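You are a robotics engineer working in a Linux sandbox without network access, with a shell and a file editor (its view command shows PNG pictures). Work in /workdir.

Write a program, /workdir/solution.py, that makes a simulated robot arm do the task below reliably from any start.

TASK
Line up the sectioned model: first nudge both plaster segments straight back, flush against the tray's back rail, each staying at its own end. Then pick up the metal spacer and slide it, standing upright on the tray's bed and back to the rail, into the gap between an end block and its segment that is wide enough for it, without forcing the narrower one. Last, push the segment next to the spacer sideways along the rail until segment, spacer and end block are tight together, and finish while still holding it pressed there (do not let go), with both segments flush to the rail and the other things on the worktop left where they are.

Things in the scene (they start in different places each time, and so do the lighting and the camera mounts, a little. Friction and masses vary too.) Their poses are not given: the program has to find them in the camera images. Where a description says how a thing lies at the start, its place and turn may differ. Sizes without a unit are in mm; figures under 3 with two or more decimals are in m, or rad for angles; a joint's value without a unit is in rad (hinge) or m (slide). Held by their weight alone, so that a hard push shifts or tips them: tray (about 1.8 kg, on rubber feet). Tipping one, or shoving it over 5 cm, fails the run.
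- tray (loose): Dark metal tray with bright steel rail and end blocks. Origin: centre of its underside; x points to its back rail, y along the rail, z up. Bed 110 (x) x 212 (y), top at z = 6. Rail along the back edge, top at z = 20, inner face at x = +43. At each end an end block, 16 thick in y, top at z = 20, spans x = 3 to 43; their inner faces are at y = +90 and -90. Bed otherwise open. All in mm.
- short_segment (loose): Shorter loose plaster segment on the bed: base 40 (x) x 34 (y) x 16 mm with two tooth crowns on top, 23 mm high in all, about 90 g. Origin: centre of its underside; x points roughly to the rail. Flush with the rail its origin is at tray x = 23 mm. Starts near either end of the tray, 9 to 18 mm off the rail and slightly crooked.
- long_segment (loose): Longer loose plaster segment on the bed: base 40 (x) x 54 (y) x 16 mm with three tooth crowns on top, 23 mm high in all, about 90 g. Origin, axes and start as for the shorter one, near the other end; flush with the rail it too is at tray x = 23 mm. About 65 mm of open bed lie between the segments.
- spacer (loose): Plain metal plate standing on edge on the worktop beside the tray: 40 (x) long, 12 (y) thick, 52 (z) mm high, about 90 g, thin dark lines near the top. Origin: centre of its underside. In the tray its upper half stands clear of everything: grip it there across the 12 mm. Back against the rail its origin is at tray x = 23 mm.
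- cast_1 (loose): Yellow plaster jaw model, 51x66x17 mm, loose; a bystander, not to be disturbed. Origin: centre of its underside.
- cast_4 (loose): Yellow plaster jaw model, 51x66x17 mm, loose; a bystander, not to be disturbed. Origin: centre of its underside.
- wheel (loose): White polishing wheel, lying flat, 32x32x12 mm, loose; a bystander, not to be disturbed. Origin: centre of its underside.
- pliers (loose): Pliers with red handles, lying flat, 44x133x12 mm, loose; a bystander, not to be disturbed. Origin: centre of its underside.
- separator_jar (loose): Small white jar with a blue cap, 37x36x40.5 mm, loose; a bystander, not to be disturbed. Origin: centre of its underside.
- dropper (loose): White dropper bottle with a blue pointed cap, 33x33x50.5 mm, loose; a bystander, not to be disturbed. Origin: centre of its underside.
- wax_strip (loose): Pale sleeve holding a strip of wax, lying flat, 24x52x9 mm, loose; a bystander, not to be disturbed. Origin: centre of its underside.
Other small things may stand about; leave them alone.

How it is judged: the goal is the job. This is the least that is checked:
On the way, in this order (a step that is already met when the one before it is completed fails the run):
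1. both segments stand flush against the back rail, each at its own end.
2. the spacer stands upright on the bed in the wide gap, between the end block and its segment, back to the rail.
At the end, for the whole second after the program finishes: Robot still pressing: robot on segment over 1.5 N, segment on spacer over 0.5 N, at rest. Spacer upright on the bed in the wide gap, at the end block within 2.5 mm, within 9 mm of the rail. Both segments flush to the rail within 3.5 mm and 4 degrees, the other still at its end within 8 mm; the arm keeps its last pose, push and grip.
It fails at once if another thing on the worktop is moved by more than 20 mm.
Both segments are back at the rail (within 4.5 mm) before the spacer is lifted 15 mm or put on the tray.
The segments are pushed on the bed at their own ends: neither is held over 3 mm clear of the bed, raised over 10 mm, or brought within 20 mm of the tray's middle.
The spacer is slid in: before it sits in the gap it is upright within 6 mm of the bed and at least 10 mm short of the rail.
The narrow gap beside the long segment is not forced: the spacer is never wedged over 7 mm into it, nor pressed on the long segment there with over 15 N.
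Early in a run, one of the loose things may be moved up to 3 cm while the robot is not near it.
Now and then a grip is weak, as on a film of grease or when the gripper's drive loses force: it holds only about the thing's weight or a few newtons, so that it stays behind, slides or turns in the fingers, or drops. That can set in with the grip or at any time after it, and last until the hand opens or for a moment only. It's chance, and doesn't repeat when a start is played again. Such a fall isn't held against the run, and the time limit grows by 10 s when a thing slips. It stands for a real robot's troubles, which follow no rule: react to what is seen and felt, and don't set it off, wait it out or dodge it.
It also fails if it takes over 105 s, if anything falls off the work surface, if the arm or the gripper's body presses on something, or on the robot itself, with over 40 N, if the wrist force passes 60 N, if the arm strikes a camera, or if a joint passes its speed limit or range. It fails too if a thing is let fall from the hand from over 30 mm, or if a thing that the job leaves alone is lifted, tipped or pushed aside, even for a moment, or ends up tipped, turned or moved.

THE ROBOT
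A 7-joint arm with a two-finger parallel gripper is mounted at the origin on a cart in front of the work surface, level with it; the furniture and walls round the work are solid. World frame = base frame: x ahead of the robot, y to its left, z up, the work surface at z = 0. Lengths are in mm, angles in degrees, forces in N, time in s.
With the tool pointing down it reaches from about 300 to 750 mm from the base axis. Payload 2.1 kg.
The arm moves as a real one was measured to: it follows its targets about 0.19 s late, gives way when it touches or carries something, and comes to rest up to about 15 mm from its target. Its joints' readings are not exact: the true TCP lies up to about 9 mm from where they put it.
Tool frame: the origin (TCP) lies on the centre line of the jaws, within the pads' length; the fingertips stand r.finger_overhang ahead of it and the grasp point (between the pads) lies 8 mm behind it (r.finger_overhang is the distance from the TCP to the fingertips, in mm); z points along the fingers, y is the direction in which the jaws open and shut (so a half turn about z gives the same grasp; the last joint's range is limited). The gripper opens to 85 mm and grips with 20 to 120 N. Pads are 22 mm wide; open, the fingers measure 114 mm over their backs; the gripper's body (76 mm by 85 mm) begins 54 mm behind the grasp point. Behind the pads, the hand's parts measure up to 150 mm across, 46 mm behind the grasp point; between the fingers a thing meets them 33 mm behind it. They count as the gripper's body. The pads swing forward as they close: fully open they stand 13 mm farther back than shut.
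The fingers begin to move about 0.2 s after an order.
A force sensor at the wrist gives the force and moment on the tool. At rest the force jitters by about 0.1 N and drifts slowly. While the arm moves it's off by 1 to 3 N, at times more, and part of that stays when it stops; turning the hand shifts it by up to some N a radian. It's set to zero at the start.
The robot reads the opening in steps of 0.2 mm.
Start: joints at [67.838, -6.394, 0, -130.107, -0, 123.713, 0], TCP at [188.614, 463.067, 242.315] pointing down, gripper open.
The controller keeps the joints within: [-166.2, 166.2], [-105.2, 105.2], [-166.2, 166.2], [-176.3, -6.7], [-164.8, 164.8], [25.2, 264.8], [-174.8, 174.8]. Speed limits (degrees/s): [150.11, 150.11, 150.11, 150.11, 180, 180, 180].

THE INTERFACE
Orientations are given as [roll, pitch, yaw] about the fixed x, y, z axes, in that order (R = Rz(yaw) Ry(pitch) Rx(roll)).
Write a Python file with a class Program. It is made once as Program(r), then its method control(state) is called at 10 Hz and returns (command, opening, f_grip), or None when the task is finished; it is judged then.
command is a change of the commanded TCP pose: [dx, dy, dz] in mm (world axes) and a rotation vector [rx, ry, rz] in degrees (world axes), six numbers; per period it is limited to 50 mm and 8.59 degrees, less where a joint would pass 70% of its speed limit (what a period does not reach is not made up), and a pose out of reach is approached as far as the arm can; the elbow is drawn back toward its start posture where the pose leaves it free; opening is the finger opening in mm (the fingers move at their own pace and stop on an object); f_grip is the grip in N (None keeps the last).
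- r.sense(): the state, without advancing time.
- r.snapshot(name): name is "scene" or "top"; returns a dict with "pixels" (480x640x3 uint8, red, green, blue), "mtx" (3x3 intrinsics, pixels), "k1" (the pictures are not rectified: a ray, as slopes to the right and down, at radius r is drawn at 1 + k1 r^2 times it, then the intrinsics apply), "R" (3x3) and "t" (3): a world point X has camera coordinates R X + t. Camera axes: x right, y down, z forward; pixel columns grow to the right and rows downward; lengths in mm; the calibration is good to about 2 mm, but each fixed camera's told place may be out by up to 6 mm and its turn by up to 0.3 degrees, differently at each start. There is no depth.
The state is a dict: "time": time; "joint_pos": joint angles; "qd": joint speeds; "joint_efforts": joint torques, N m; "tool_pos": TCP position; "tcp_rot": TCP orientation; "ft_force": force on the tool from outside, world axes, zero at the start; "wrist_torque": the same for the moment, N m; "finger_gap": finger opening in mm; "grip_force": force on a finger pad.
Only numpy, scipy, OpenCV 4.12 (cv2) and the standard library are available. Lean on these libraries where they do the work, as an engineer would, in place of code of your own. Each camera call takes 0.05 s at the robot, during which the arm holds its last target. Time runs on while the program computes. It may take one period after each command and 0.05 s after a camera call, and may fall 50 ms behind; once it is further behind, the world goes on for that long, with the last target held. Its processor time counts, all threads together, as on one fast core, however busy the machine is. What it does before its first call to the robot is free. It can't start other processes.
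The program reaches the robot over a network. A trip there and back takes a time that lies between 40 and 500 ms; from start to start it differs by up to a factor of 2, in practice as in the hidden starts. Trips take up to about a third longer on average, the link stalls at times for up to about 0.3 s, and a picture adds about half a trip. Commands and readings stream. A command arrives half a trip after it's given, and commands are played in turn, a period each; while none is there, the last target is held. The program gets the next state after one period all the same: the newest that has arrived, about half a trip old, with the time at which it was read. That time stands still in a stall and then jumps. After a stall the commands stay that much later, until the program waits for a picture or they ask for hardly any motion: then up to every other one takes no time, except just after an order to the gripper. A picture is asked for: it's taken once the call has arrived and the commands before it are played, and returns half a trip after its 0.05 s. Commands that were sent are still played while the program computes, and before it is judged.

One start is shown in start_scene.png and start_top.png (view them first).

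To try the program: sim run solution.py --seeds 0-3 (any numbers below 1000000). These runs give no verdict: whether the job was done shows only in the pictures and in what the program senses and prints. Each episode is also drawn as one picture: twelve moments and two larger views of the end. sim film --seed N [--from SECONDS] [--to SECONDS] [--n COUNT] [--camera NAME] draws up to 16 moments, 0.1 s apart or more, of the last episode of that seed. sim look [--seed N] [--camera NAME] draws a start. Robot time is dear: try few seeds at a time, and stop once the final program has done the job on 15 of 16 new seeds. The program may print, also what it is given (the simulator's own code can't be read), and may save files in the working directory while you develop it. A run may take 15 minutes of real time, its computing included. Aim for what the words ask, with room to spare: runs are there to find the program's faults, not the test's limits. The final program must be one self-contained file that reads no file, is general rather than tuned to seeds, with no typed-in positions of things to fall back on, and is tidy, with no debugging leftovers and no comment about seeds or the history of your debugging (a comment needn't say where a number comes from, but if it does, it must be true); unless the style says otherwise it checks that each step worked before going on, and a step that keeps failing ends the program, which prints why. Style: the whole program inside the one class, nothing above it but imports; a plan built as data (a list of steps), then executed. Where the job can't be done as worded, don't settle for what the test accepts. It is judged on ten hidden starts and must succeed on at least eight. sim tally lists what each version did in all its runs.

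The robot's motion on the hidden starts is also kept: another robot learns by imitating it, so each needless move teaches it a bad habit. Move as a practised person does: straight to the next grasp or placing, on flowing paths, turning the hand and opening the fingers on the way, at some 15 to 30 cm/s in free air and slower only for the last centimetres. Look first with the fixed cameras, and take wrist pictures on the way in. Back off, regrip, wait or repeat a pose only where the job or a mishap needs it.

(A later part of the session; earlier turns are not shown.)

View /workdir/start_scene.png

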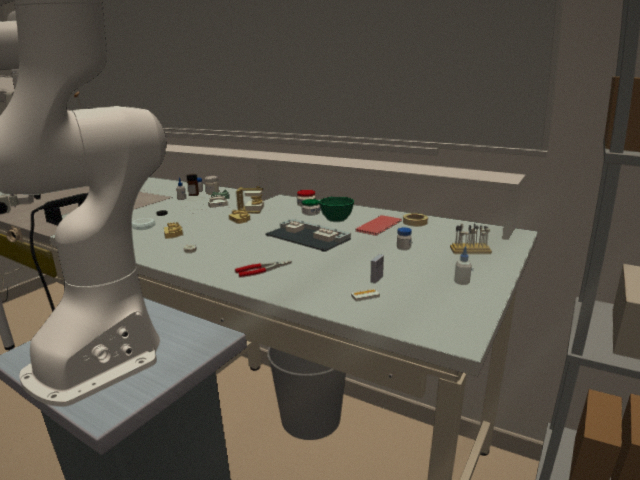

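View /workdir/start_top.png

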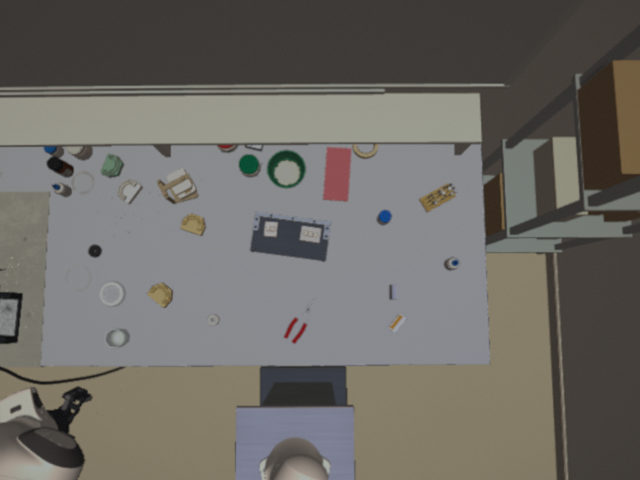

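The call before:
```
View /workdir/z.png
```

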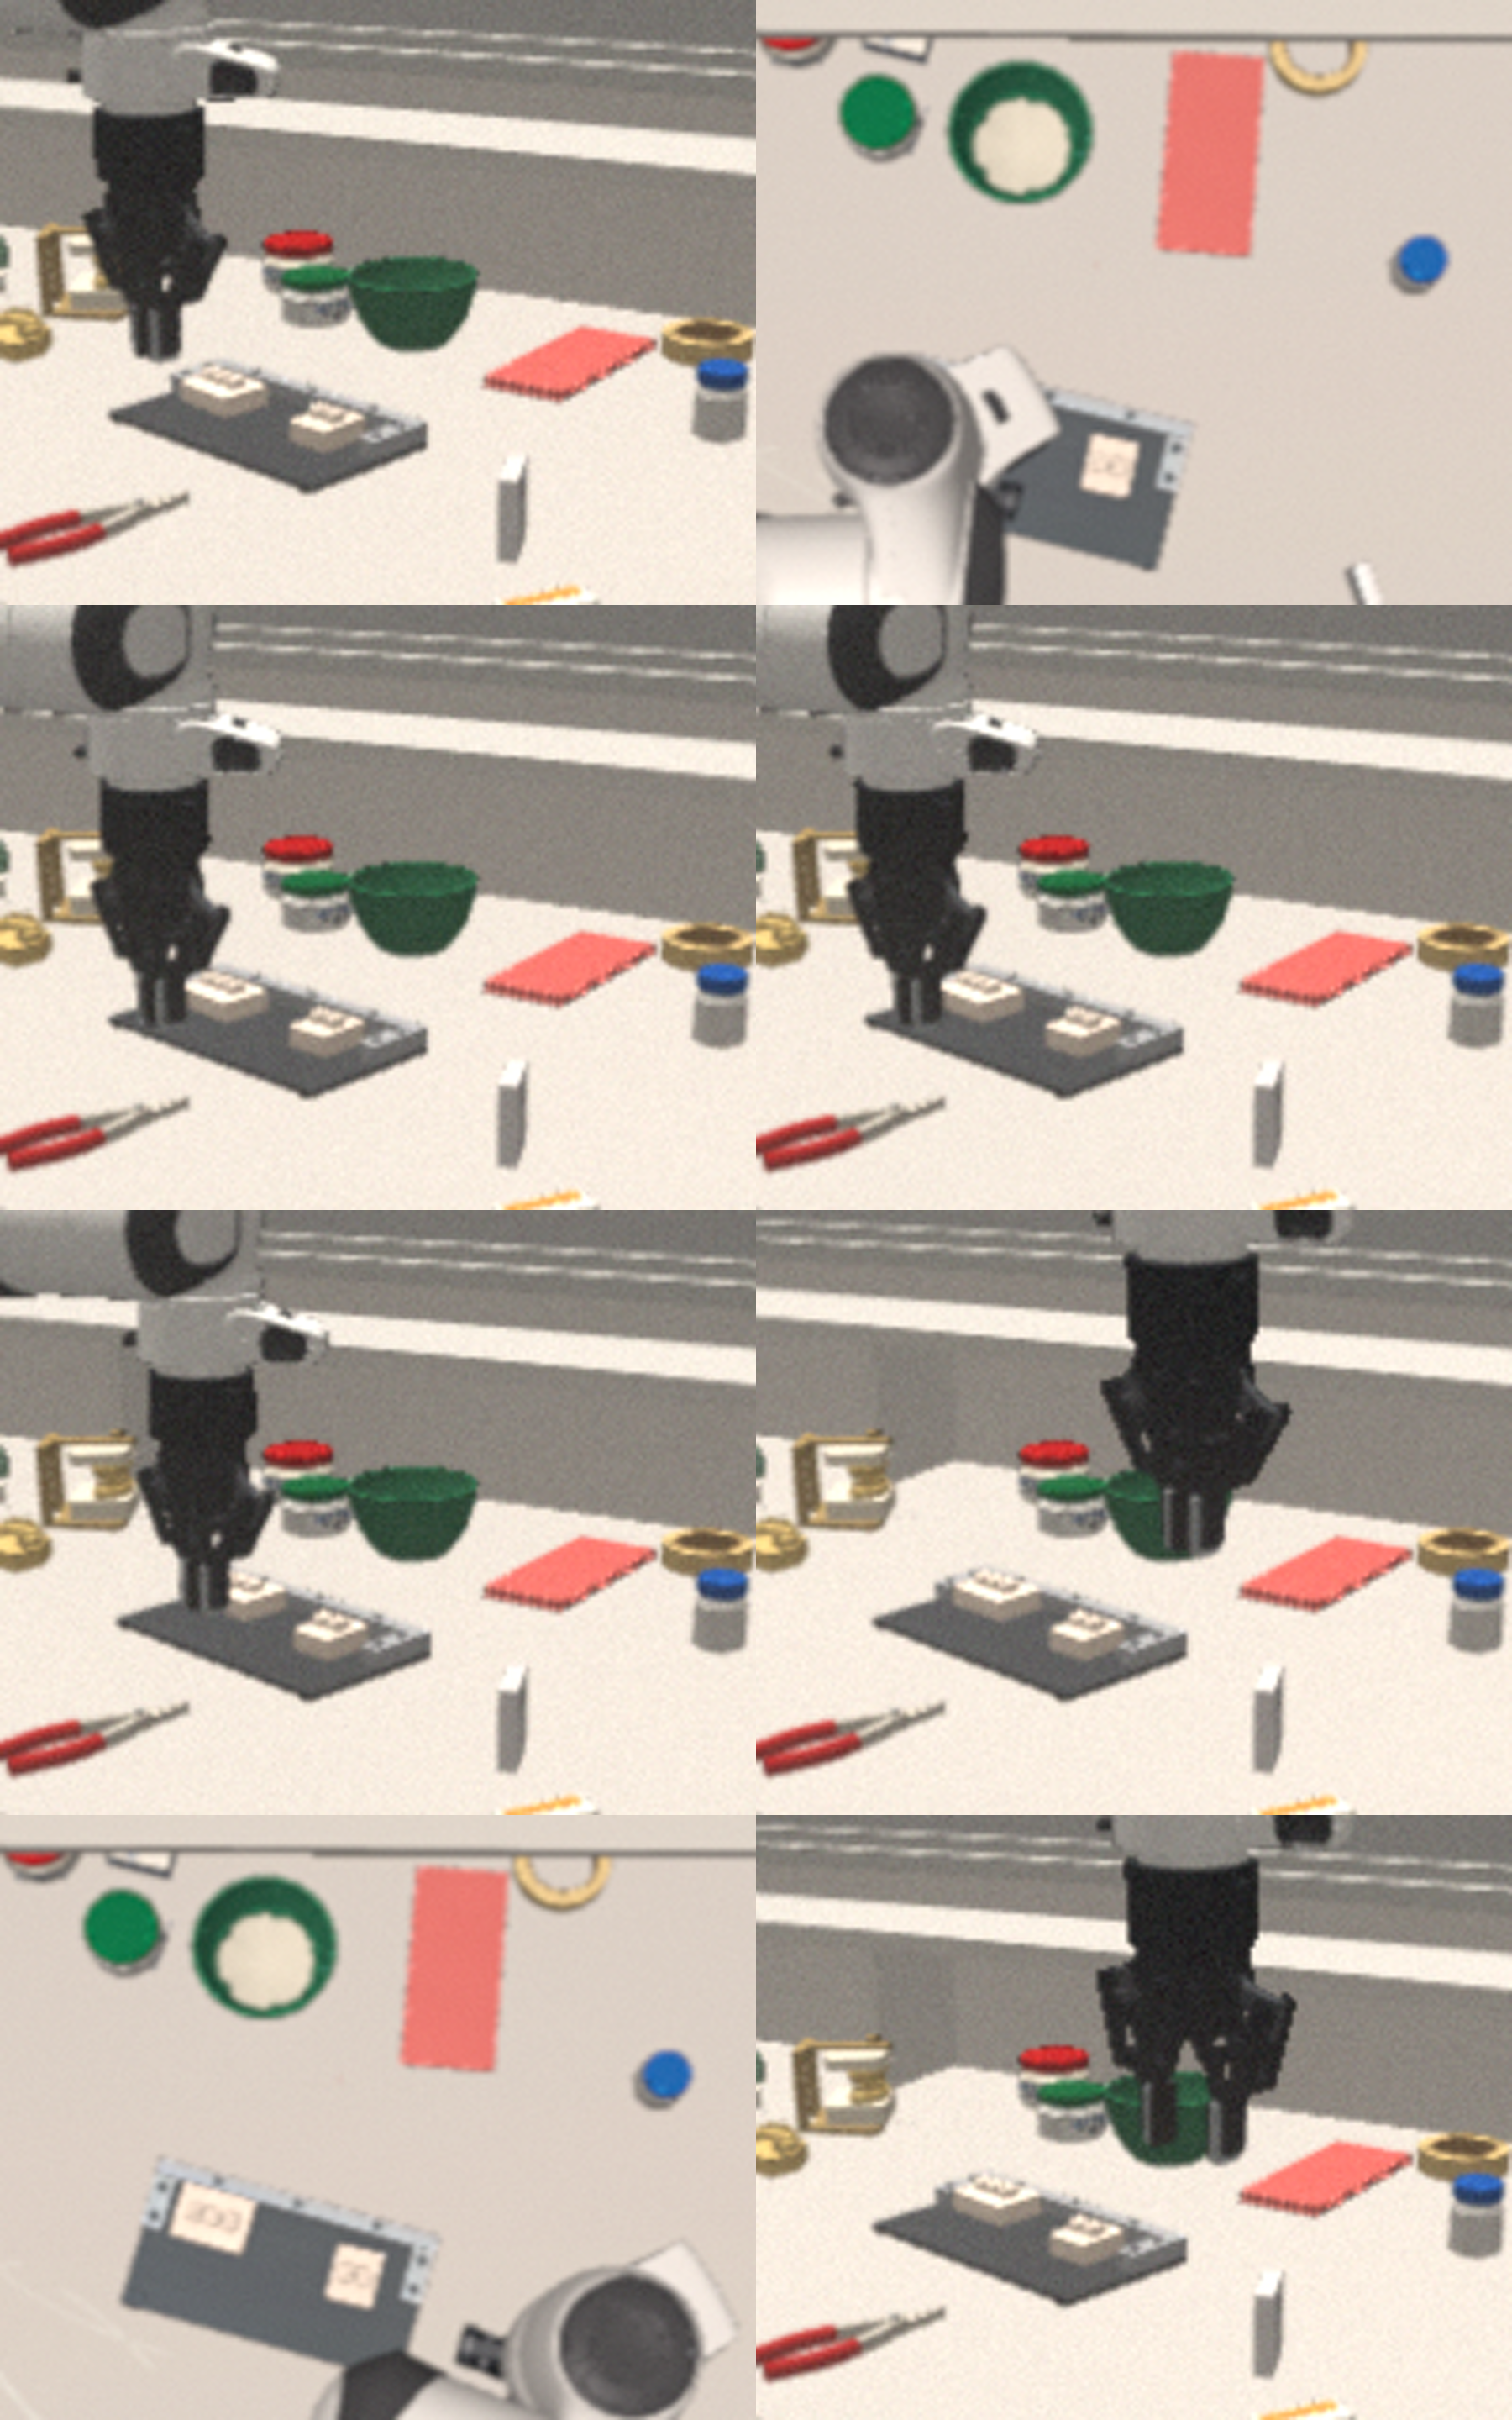

